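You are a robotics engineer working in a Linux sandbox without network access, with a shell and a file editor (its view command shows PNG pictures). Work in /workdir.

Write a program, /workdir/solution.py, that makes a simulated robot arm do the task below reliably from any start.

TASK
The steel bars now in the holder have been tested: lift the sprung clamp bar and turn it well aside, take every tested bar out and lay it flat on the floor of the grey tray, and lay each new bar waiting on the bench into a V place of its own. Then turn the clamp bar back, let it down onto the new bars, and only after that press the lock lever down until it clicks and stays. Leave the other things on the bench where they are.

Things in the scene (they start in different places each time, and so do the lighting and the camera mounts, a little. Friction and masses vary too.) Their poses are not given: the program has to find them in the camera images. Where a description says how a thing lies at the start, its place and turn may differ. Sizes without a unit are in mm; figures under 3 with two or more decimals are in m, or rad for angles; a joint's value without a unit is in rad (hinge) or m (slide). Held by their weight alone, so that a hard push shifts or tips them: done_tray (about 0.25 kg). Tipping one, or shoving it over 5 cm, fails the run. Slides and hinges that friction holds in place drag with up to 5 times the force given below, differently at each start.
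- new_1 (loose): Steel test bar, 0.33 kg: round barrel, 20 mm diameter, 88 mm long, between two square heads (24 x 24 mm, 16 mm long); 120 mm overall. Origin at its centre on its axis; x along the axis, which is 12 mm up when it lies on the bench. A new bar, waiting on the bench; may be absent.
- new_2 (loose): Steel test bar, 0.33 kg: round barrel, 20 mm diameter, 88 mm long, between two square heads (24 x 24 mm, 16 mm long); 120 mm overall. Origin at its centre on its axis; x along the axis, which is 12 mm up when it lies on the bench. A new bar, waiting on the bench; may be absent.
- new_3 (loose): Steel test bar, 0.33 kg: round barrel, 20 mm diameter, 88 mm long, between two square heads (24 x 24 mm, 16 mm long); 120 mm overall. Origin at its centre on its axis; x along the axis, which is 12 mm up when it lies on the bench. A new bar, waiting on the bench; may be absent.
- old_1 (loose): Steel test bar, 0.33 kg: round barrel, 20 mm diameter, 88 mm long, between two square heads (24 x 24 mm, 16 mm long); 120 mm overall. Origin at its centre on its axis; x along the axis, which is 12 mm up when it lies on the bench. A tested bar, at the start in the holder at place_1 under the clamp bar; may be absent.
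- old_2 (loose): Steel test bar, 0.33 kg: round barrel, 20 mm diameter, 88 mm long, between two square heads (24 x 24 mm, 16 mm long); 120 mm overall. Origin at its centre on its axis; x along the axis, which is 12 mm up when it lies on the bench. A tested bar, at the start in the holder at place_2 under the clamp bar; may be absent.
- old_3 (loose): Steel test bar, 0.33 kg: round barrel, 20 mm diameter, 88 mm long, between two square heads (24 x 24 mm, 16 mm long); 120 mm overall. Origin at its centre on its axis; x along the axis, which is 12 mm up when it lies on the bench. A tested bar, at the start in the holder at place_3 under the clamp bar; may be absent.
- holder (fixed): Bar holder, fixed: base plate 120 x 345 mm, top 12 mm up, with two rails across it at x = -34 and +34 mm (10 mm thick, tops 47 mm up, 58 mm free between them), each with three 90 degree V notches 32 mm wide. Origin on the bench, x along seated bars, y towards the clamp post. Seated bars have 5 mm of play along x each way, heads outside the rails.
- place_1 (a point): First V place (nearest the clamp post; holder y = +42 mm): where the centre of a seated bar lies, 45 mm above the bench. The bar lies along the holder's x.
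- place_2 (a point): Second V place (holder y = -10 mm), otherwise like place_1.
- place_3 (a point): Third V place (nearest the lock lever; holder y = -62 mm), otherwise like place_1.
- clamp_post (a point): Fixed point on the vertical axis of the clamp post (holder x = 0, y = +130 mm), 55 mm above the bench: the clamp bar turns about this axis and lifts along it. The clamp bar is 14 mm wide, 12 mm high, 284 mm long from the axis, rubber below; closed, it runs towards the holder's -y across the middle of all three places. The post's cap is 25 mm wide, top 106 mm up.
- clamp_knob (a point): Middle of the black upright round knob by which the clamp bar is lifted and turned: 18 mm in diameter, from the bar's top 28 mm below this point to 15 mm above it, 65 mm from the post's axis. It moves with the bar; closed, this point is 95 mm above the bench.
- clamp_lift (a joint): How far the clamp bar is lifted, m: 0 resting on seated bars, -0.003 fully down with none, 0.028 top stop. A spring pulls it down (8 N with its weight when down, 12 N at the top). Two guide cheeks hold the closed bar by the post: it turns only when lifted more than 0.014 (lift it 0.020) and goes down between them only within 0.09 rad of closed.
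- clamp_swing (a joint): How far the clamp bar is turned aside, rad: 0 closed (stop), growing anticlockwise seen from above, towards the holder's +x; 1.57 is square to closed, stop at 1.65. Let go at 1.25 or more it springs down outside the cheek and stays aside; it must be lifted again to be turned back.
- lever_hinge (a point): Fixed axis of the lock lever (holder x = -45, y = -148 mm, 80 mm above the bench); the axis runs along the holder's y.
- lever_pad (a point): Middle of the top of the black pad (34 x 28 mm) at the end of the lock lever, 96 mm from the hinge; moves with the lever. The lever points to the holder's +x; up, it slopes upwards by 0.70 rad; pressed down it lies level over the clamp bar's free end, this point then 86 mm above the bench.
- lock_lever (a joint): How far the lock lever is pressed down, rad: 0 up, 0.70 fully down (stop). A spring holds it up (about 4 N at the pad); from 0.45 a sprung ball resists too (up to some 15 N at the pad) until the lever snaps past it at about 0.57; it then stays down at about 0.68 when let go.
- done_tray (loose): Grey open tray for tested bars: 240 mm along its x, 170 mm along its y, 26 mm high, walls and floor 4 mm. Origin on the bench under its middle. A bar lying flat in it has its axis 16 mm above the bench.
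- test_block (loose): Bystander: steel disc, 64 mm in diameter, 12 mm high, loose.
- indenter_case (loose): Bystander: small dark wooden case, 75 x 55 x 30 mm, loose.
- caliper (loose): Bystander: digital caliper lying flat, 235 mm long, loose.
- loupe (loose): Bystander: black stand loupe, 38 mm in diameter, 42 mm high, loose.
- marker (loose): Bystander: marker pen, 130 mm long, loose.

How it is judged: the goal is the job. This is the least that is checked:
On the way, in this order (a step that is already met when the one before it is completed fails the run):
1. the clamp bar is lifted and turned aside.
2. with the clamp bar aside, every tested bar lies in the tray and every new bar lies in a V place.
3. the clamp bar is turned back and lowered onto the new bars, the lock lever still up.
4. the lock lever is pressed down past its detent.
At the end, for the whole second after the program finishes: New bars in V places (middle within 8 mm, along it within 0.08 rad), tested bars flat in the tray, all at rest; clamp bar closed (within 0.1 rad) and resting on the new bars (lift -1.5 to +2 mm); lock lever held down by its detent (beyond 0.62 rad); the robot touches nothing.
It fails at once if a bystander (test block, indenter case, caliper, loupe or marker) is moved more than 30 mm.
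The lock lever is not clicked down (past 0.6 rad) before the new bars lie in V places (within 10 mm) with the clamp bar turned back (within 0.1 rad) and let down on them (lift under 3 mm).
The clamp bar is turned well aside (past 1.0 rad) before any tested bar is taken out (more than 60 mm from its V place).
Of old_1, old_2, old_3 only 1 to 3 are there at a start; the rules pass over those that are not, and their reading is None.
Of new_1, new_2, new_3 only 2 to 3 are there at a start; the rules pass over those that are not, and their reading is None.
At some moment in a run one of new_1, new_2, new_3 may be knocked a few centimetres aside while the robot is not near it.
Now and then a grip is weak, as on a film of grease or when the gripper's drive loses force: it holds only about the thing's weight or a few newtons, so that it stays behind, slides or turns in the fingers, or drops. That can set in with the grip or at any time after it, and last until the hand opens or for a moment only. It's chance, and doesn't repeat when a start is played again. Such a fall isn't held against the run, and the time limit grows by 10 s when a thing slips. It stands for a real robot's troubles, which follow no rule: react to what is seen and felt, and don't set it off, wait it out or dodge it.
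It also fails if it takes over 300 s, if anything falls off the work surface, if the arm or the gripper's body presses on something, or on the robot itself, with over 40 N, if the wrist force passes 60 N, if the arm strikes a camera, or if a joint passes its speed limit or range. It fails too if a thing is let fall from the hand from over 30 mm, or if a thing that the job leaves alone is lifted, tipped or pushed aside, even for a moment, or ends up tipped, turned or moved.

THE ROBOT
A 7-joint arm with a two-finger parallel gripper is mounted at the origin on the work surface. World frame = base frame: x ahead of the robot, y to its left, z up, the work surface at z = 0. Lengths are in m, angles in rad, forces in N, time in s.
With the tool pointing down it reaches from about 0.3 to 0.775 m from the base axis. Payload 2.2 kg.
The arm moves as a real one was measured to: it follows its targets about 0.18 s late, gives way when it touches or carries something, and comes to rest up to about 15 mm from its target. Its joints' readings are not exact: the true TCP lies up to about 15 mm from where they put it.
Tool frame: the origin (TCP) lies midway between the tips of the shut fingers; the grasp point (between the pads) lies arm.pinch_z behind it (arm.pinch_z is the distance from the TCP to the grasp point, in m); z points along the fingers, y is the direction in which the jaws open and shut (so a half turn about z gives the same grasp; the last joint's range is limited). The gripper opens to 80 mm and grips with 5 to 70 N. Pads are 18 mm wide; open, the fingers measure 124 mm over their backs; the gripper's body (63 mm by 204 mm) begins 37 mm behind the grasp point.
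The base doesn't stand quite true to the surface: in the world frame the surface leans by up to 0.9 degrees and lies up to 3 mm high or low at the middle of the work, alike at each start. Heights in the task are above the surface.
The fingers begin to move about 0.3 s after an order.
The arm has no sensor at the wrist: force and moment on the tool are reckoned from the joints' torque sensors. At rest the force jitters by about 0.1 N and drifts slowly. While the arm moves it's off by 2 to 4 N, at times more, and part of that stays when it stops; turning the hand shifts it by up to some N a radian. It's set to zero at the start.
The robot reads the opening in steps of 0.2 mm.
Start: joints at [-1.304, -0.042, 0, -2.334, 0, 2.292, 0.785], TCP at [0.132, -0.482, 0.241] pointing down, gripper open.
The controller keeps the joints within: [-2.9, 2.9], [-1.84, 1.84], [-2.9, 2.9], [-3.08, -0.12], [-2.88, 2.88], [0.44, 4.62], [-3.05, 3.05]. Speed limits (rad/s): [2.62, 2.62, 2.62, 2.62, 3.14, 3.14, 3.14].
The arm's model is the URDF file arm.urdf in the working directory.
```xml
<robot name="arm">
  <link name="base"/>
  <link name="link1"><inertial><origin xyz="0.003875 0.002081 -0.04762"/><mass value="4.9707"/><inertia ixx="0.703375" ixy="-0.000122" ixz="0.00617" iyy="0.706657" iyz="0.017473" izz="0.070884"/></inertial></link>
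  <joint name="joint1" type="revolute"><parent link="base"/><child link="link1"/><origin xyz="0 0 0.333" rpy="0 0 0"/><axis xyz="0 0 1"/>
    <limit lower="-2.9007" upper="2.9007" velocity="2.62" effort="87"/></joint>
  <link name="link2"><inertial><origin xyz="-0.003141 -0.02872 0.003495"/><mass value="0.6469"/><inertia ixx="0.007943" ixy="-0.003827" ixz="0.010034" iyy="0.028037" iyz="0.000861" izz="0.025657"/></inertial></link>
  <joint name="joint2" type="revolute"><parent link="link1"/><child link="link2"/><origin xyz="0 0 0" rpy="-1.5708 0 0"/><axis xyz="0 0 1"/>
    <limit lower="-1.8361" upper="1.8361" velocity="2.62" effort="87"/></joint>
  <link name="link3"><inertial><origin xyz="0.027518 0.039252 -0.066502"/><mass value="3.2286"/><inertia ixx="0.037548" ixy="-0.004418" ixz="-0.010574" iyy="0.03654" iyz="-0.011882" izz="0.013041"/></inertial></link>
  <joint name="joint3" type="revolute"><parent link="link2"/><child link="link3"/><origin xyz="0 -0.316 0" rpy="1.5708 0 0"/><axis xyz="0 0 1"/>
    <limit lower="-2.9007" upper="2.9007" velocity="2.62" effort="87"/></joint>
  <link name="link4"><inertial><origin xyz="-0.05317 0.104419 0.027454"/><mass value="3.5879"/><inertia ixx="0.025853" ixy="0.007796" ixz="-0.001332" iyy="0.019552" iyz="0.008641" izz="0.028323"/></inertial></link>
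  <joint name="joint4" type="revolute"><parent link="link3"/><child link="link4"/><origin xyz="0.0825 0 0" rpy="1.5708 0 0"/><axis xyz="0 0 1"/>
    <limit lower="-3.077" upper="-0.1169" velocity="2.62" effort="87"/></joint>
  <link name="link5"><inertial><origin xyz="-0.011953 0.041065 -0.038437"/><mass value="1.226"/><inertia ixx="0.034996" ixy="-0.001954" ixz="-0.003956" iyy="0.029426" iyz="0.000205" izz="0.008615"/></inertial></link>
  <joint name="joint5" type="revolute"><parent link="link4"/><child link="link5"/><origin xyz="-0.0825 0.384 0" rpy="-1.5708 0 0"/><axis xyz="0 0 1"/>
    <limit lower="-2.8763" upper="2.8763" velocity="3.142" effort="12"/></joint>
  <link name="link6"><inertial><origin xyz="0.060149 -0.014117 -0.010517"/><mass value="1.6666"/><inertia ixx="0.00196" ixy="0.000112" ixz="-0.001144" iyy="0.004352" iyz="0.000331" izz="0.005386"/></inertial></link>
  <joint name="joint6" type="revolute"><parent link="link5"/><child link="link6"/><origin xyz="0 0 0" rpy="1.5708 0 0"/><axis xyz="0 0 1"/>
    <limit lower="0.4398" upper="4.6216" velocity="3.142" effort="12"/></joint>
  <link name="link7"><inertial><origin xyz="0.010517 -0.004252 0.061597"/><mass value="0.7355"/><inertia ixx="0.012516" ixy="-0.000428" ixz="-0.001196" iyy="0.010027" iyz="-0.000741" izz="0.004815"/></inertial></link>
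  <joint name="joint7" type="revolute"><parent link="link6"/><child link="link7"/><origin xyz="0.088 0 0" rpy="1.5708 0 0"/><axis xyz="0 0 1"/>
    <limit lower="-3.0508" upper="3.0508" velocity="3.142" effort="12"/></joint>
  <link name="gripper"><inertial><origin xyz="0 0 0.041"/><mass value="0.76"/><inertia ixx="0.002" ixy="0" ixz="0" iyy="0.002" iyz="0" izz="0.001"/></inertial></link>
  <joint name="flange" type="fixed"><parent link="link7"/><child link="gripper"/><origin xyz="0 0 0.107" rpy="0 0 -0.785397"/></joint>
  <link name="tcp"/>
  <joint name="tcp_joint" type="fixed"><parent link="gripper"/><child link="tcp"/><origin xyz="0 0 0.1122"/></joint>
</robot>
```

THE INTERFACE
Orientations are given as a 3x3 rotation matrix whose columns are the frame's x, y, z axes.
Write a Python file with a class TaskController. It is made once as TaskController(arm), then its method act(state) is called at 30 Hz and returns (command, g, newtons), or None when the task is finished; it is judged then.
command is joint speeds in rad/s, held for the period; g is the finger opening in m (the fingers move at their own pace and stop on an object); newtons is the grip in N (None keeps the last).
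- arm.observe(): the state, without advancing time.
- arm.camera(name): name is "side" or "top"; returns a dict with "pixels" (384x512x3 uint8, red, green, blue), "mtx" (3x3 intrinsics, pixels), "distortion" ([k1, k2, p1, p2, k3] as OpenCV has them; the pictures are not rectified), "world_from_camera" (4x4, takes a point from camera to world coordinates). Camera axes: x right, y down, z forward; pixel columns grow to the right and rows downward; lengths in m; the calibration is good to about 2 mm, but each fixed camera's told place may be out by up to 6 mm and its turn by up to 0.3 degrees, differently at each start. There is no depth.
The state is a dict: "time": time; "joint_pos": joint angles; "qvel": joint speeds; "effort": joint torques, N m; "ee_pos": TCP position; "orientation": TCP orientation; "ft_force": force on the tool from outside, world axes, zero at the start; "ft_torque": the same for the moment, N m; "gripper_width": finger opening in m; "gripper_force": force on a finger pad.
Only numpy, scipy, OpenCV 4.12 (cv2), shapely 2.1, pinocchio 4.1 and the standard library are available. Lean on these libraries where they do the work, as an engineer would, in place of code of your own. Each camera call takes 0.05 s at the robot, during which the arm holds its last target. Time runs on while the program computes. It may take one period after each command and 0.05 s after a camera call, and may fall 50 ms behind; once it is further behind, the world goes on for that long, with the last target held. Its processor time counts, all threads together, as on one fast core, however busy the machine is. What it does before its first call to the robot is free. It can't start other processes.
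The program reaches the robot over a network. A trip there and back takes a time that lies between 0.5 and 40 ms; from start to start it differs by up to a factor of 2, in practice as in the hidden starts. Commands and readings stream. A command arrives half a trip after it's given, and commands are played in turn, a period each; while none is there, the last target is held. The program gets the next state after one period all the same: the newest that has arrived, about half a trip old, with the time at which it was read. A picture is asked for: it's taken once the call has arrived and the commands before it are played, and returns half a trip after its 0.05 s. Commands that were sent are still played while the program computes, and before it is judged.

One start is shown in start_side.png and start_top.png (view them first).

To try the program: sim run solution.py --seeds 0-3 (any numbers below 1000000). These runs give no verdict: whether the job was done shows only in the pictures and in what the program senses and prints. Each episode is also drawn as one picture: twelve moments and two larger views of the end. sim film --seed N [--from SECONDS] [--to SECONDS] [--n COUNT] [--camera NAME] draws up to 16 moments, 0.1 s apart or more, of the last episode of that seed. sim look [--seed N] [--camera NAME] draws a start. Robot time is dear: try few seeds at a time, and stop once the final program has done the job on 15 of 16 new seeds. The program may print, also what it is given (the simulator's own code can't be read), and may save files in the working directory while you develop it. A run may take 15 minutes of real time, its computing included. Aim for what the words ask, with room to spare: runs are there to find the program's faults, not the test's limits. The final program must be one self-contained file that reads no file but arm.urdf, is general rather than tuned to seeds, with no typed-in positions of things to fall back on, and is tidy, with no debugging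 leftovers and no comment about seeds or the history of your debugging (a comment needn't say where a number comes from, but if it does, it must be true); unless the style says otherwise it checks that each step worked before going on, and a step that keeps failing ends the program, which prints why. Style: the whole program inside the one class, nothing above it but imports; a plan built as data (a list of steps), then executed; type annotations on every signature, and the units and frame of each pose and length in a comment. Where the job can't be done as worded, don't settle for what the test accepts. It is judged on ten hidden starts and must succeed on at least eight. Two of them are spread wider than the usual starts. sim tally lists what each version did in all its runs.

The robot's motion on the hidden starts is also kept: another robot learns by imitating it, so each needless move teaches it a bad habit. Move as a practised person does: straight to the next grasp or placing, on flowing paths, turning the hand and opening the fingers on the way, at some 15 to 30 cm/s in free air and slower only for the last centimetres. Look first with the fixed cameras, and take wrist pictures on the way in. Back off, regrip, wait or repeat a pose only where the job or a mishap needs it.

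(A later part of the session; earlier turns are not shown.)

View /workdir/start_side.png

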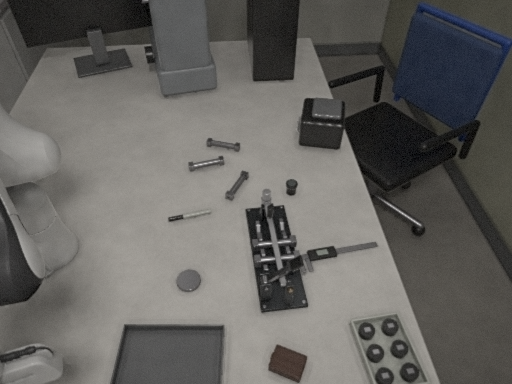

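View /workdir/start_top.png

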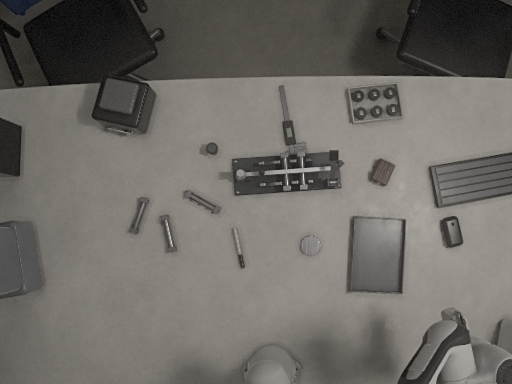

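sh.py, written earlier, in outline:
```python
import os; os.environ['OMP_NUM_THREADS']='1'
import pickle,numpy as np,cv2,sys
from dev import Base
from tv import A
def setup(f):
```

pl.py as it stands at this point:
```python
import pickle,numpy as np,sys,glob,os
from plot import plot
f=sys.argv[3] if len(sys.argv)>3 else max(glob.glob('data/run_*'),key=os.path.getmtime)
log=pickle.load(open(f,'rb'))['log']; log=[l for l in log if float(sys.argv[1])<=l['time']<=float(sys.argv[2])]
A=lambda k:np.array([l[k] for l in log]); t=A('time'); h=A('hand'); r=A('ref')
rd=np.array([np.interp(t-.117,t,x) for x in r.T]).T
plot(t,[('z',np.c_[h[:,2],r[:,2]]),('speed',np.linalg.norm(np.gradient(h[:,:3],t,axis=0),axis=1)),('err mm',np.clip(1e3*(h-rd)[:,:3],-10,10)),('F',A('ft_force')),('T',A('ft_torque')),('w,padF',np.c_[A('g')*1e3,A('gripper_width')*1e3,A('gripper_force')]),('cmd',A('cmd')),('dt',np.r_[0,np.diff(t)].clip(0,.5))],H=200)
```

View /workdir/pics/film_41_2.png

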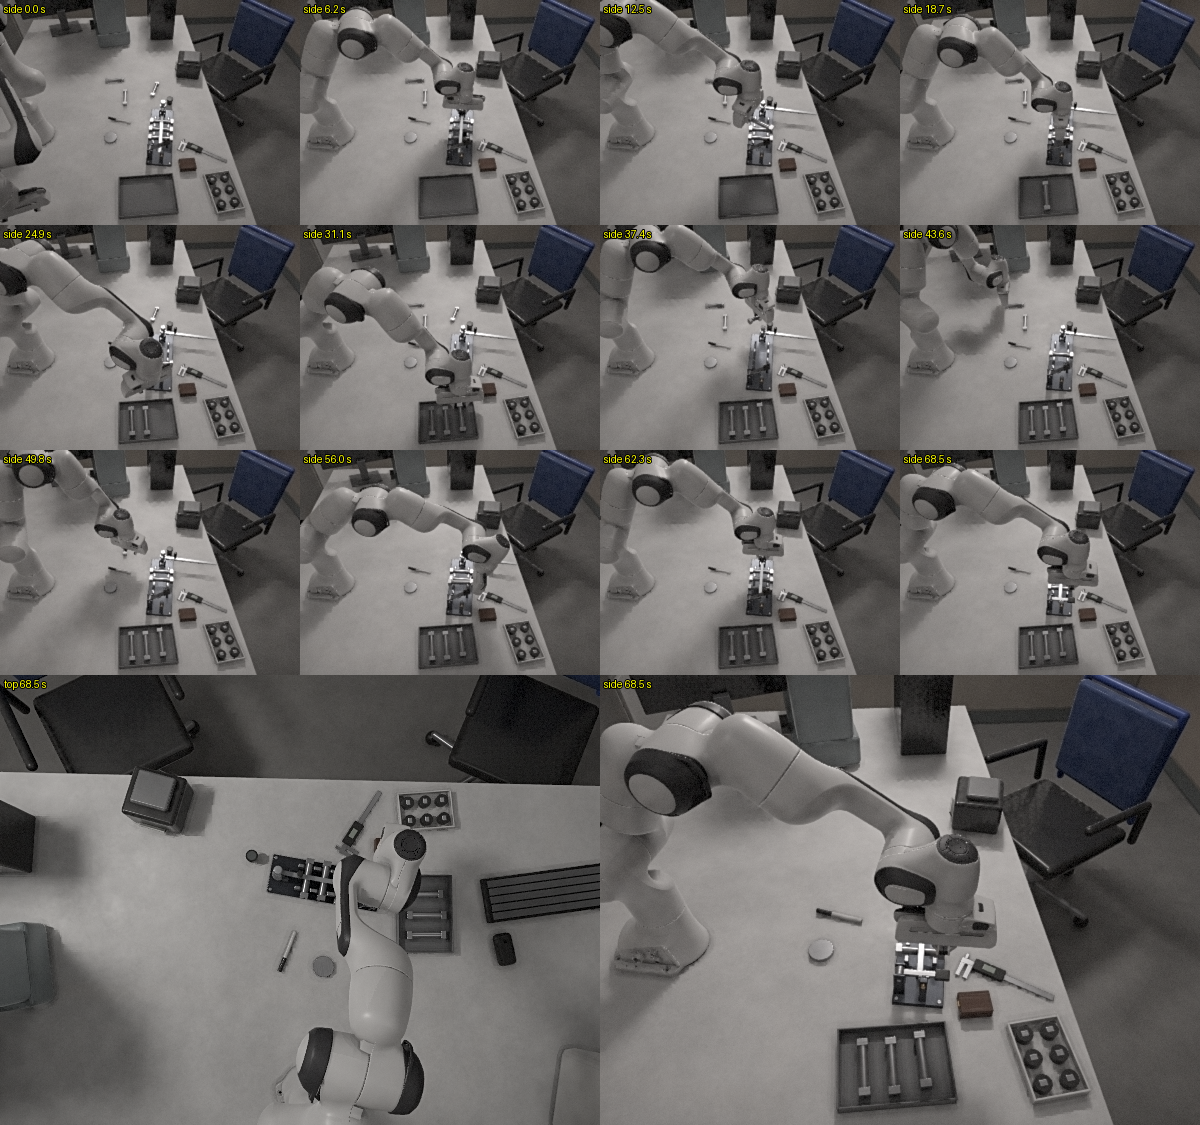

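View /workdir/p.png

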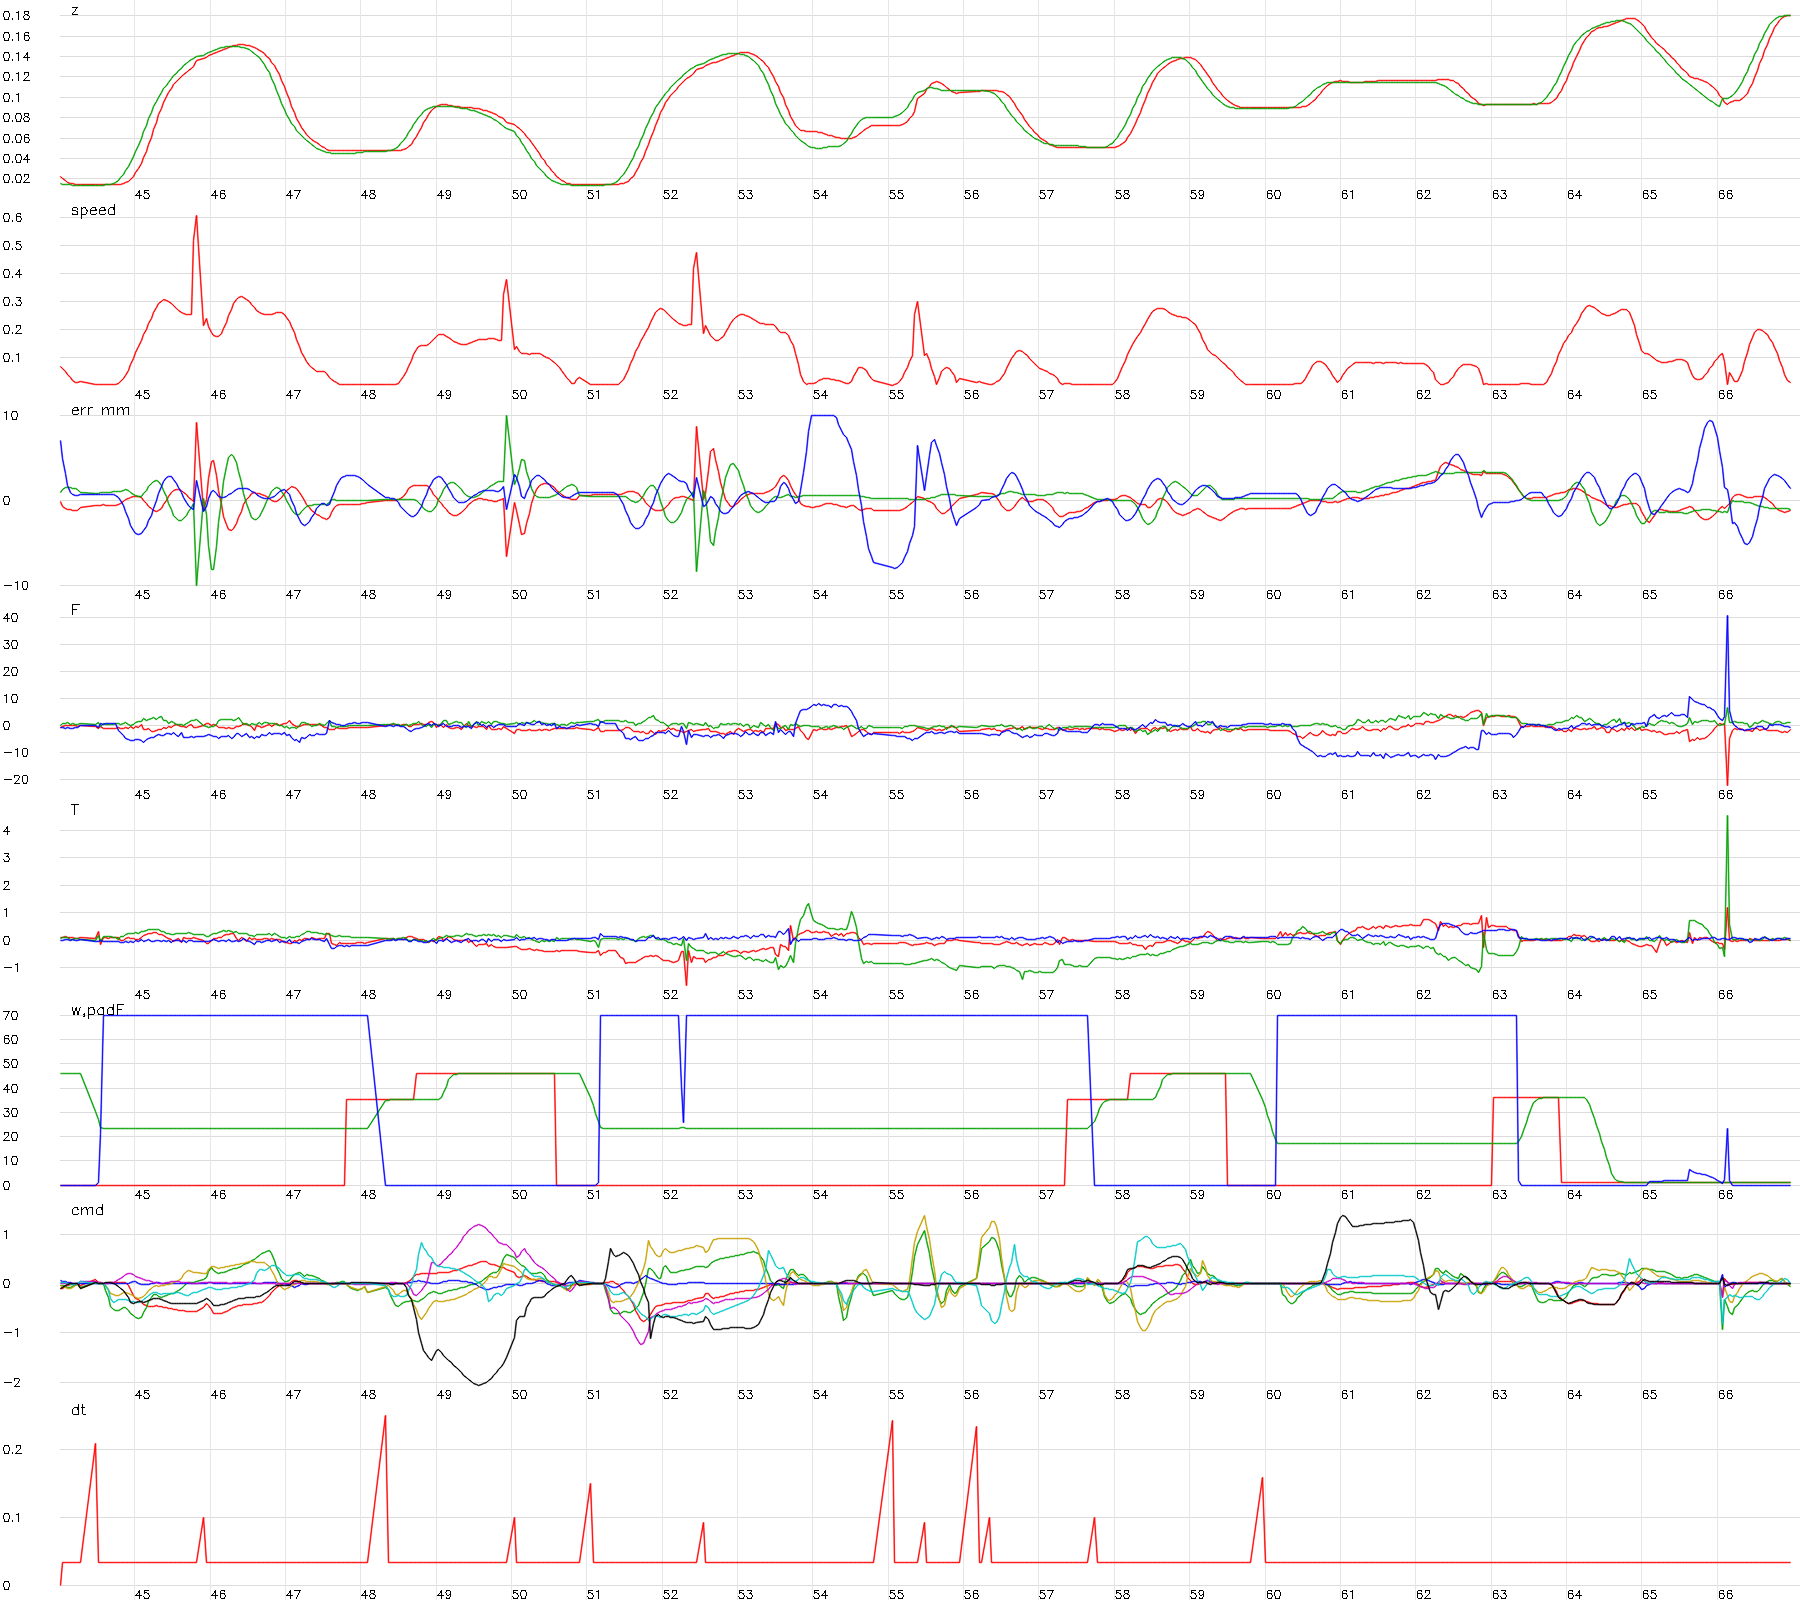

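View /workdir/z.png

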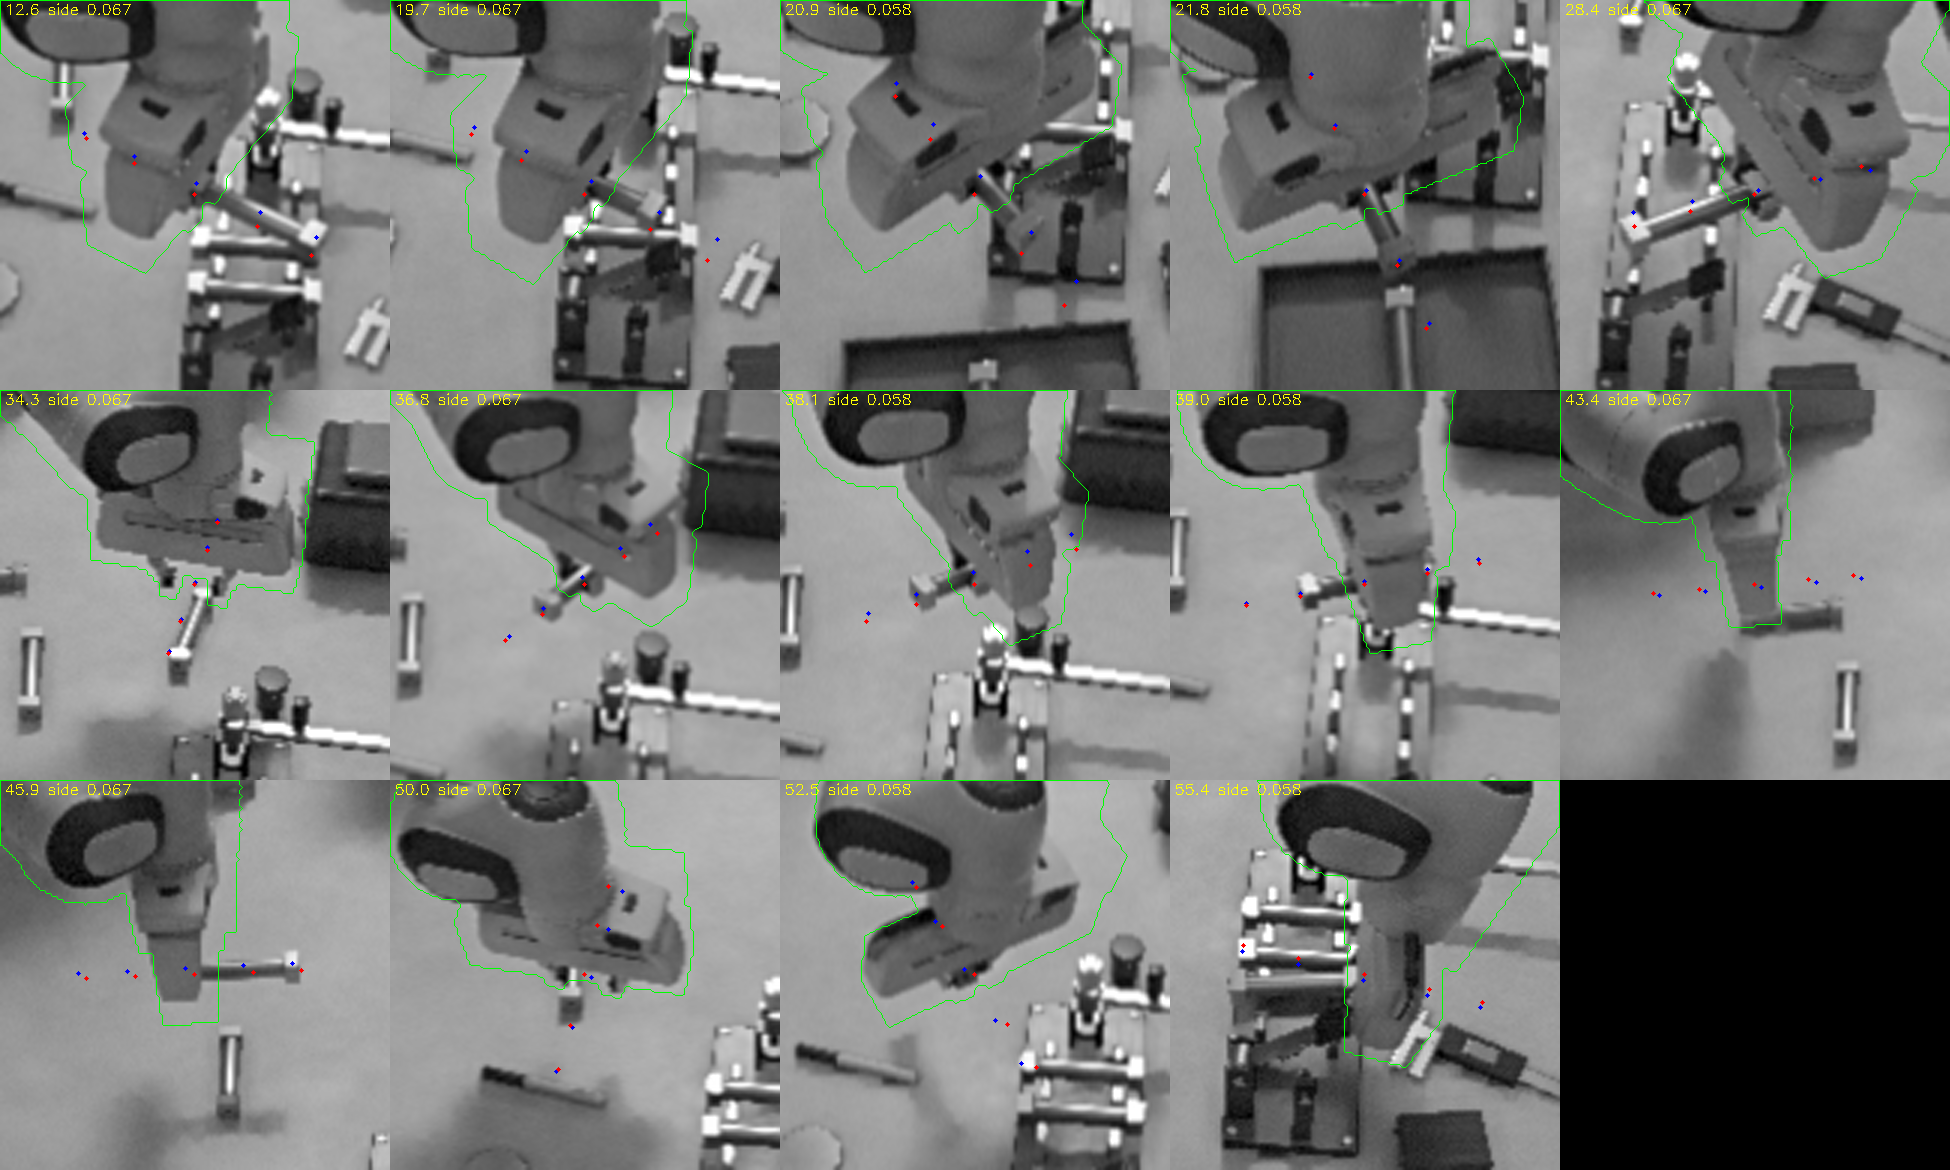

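```bash
cd /workdir; cat > v5.py <<'E'
from sh import *
from itertools import product
ims=[]
for f in('data/run_39379.pkl','data/run_36677.pkl'):
  c,d=setup(f)
  for s in d['shots']:
    if s['name']!='side' or abs(s['state']['qvel']).max()>.1 or s['state']['time']<5: continue
    v=view(c,s); u=c.project(v,c.hand[:3]); k=4
    im=cv2.cvtColor(cv2.resize(cv2.getRectSubPix(v.image[...,0].copy()*1.3,(80,80),u),None,fx=k,fy=k,interpolation=cv2.INTER_CUBIC).clip(0,255).astype(np.uint8),cv2.COLOR_GRAY2BGR)
    B=c.hand_boxes(c.width)
    for lo,hi in B[[0,3,6]]:
        P=c.apply(c.frame(c.hand),list(product(*zip(lo,hi)))); cv2.polylines(im,[cv2.convexHull(((c.project(v,P)-u)*k+159.5).astype(np.int32))],1,(0,0,255))
    cv2.putText(im,'%.1f'%s['state']['time'],(4,14),0,.5,(0,255,255)); ims.append(im)
    if 30<s['state']['time']<31: print(s['state']['joint_pos'],c.hand)
ims=ims[:24];ims+=[ims[0]*0]*(-len(ims)%6); cv2.imwrite('z.png',np.vstack([np.hstack(ims[i:i+6]) for i in range(0,len(ims),6)]))
E
python v5.py; python pl.py 26 33 data/run_39379.pkl
```

View /workdir/z.png

```text
[-0.45593887  0.75392461 -0.00391124 -1.82061236 -0.51754052  2.67353217 -0.82983798] [ 0.59291738 -0.29649806  0.01861811  1.58878575  0.25059277]
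```

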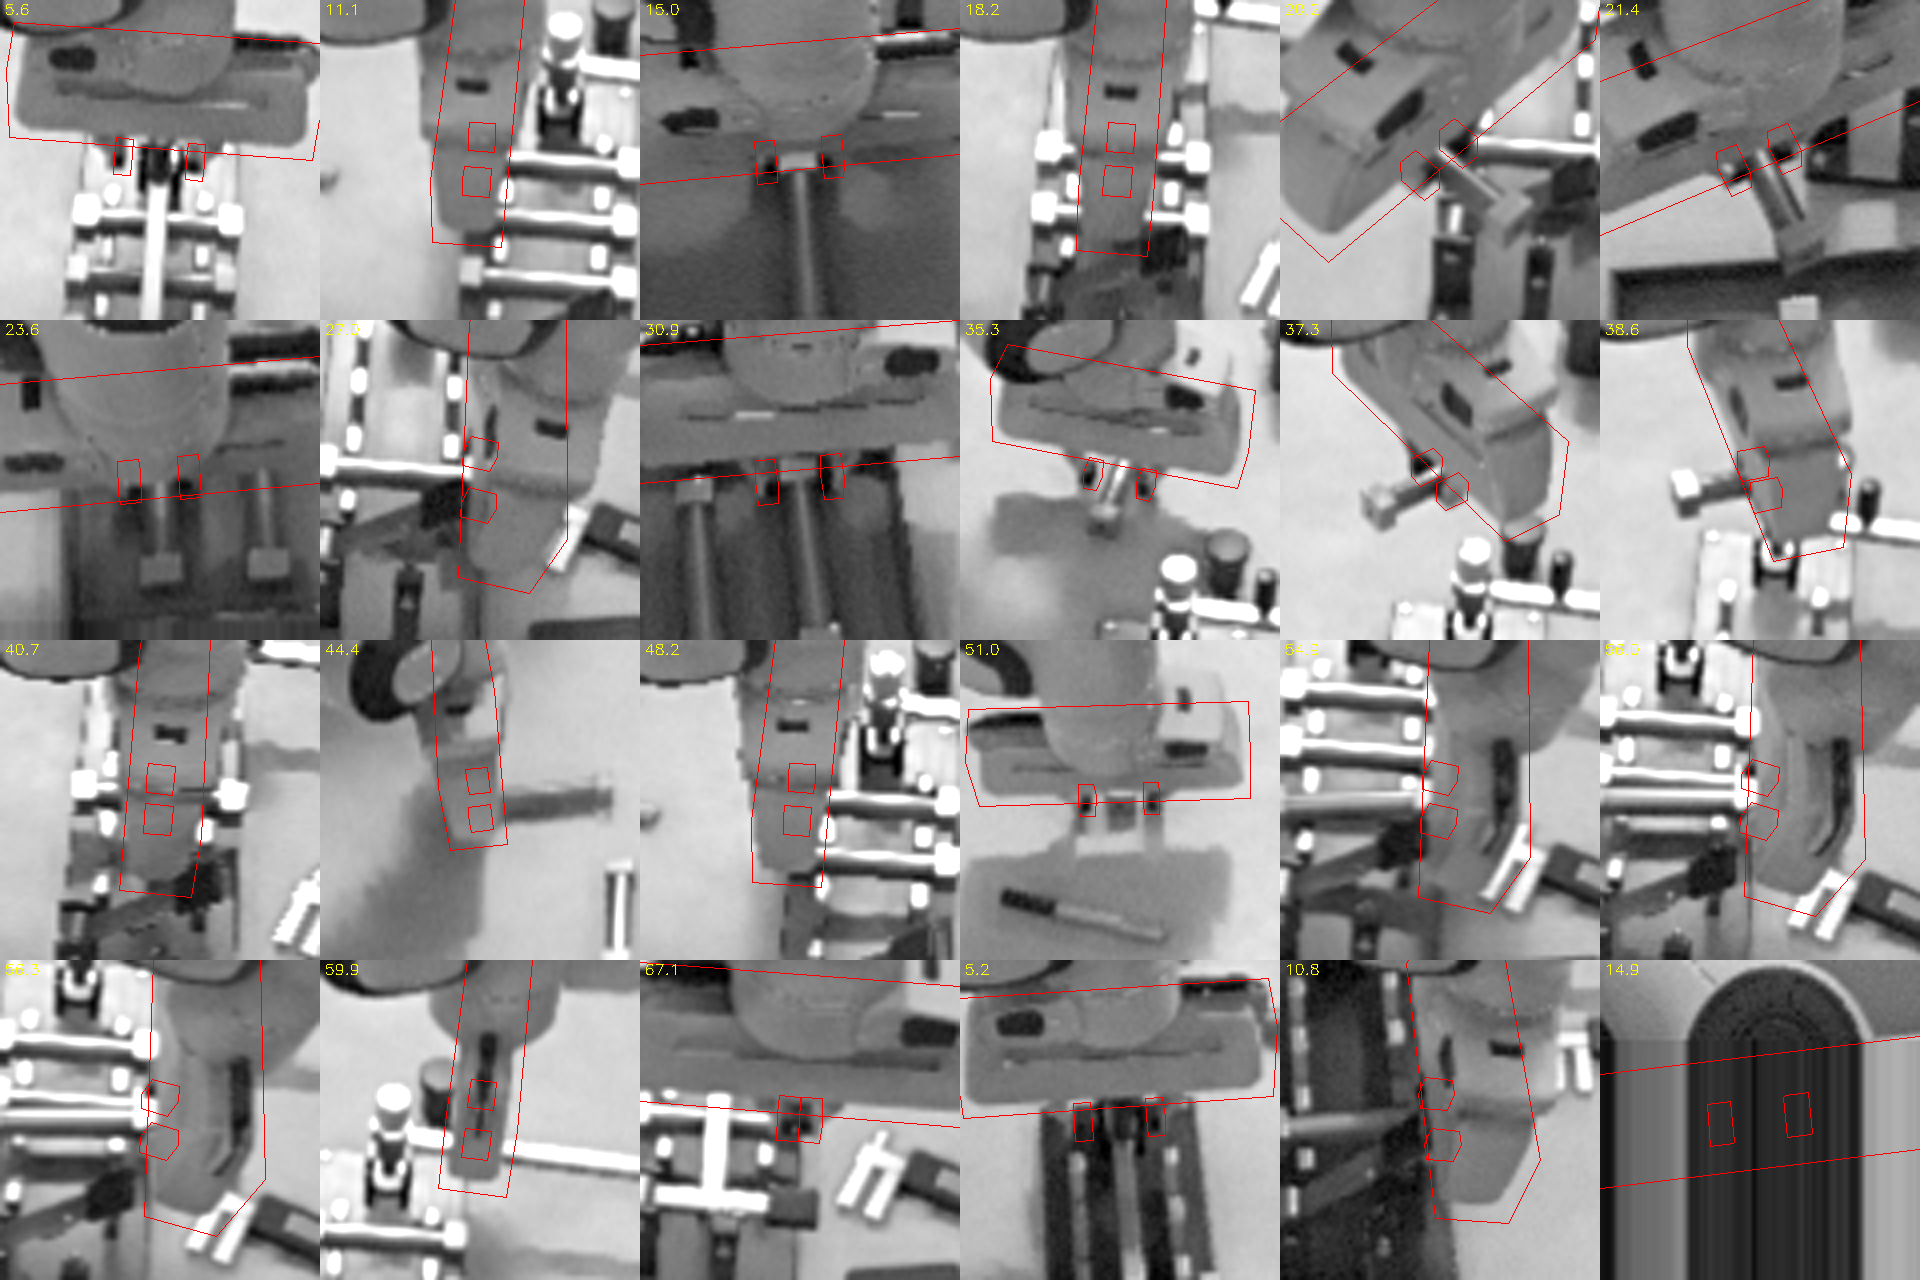

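```bash
cd /workdir; cat > v6.py <<'E'
from sh import *
c,d=setup('data/run_39379.pkl'); S=d['shots']
Hi=np.linalg.inv(c.holder)
ims=[]
for s in S:
    t=s['state']['time']
    if t<36 and (s['name']=='top'):
        v=view(c,s); b=c.bars[2]; 
        r=c.fit_bar([v],b); print(round(t,1),b.state,(c.apply(Hi,r[0].pose[:3])*1e3).round(1),r[0].pose.round(4),round(r[1],2))
        if t<1 or 23<t:
            u=c.project(v,b.pose[:3]); im=cv2.cvtColor(cv2.resize(cv2.getRectSubPix(v.image[...,0].copy()*1.3,(70,70),u),None,fx=6,fy=6,interpolation=cv2.INTER_CUBIC).clip(0,255).astype(np.uint8),cv2.COLOR_GRAY2BGR)
            for k in(17,23): cv2.polylines(im,[((c.project(v,c.bar_mesh(b.pose)[k])-u)*6+209.5).round().astype(np.int32)],1,(0,0,255))
            ims.append(im)
cv2.imwrite('z.png',np.hstack(ims))
for s in range(16):
    c=Base(A(pickle.load(open(f'data/s{s}.pkl','rb')))); N=[]; c.note=lambda *a:N.append(float(a[1])) if a[0]=='along' else 0; c.find_scene(); print(s,N,end='; ')
E
python v6.py
```

View /workdir/z.png

View /workdir/p.png

```text
0.1 seen [ -1.1 -63.6  45. ] [ 0.6141 -0.0918  0.045  -0.1645  0.    ] 0.68
4.8 seen [ -1.2 -63.7  45. ] [ 0.614  -0.0919  0.045  -0.1626  0.    ] 0.45
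5.6 seen [ -1.4 -63.6  45. ] [ 0.6138 -0.0917  0.045  -0.1655  0.    ] 0.52
11.1 seen [ -1.1 -63.3  45. ] [ 0.6142 -0.0916  0.045  -0.1672  0.    ] 0.64
14.9 seen [ -1.2 -63.5  45. ] [ 0.614  -0.0916  0.045  -0.1654  0.    ] 0.63
18.1 seen [ -1.3 -62.   45. ] [ 0.6141 -0.0902  0.045  -0.1623  0.    ] nan
20.3 seen [ -1.  -63.7  45. ] [ 0.6142 -0.092   0.045  -0.1658  0.    ] 0.67
21.4 seen [ -1.  -63.5  45. ] [ 0.6142 -0.0917  0.045  -0.1657  0.    ] 0.66
23.5 seen [ -0.8 -63.4  45. ] [ 0.6144 -0.0917  0.045  -0.1644  0.    ] 0.66
26.9 held [ -1.3 -62.   45. ] [ 0.6141 -0.0902  0.045  -0.1623  0.    ] nan
30.8 held [ -7.4 -59.6  45. ] [ 0.6085 -0.0869  0.045  -0.1113  0.    ] -0.61
35.3 placed [  18.1 -317.6   16. ] [ 0.5921 -0.3456  0.016   1.5966  0.    ] 0.63
0 [-2.9, 3.2]; 1 [1.9, -1.2]; 2 [-0.0, -2.4, -1.3]; 3 [1.0]; 4 [-0.1, -0.9, -3.2]; 5 [0.0, -0.8, 0.4]; 6 [-3.6, -1.1, 0.4]; 7 [-0.6]; 8 [0.4, -2.3]; 9 [-1.5]; 10 [1.7, 0.3]; 11 [-3.2, 0.0]; 12 [-1.7, 1.3, -2.3]; 13 [-0.4]; 14 [0.0, -2.4, 2.0]; 15 [2.1];
```

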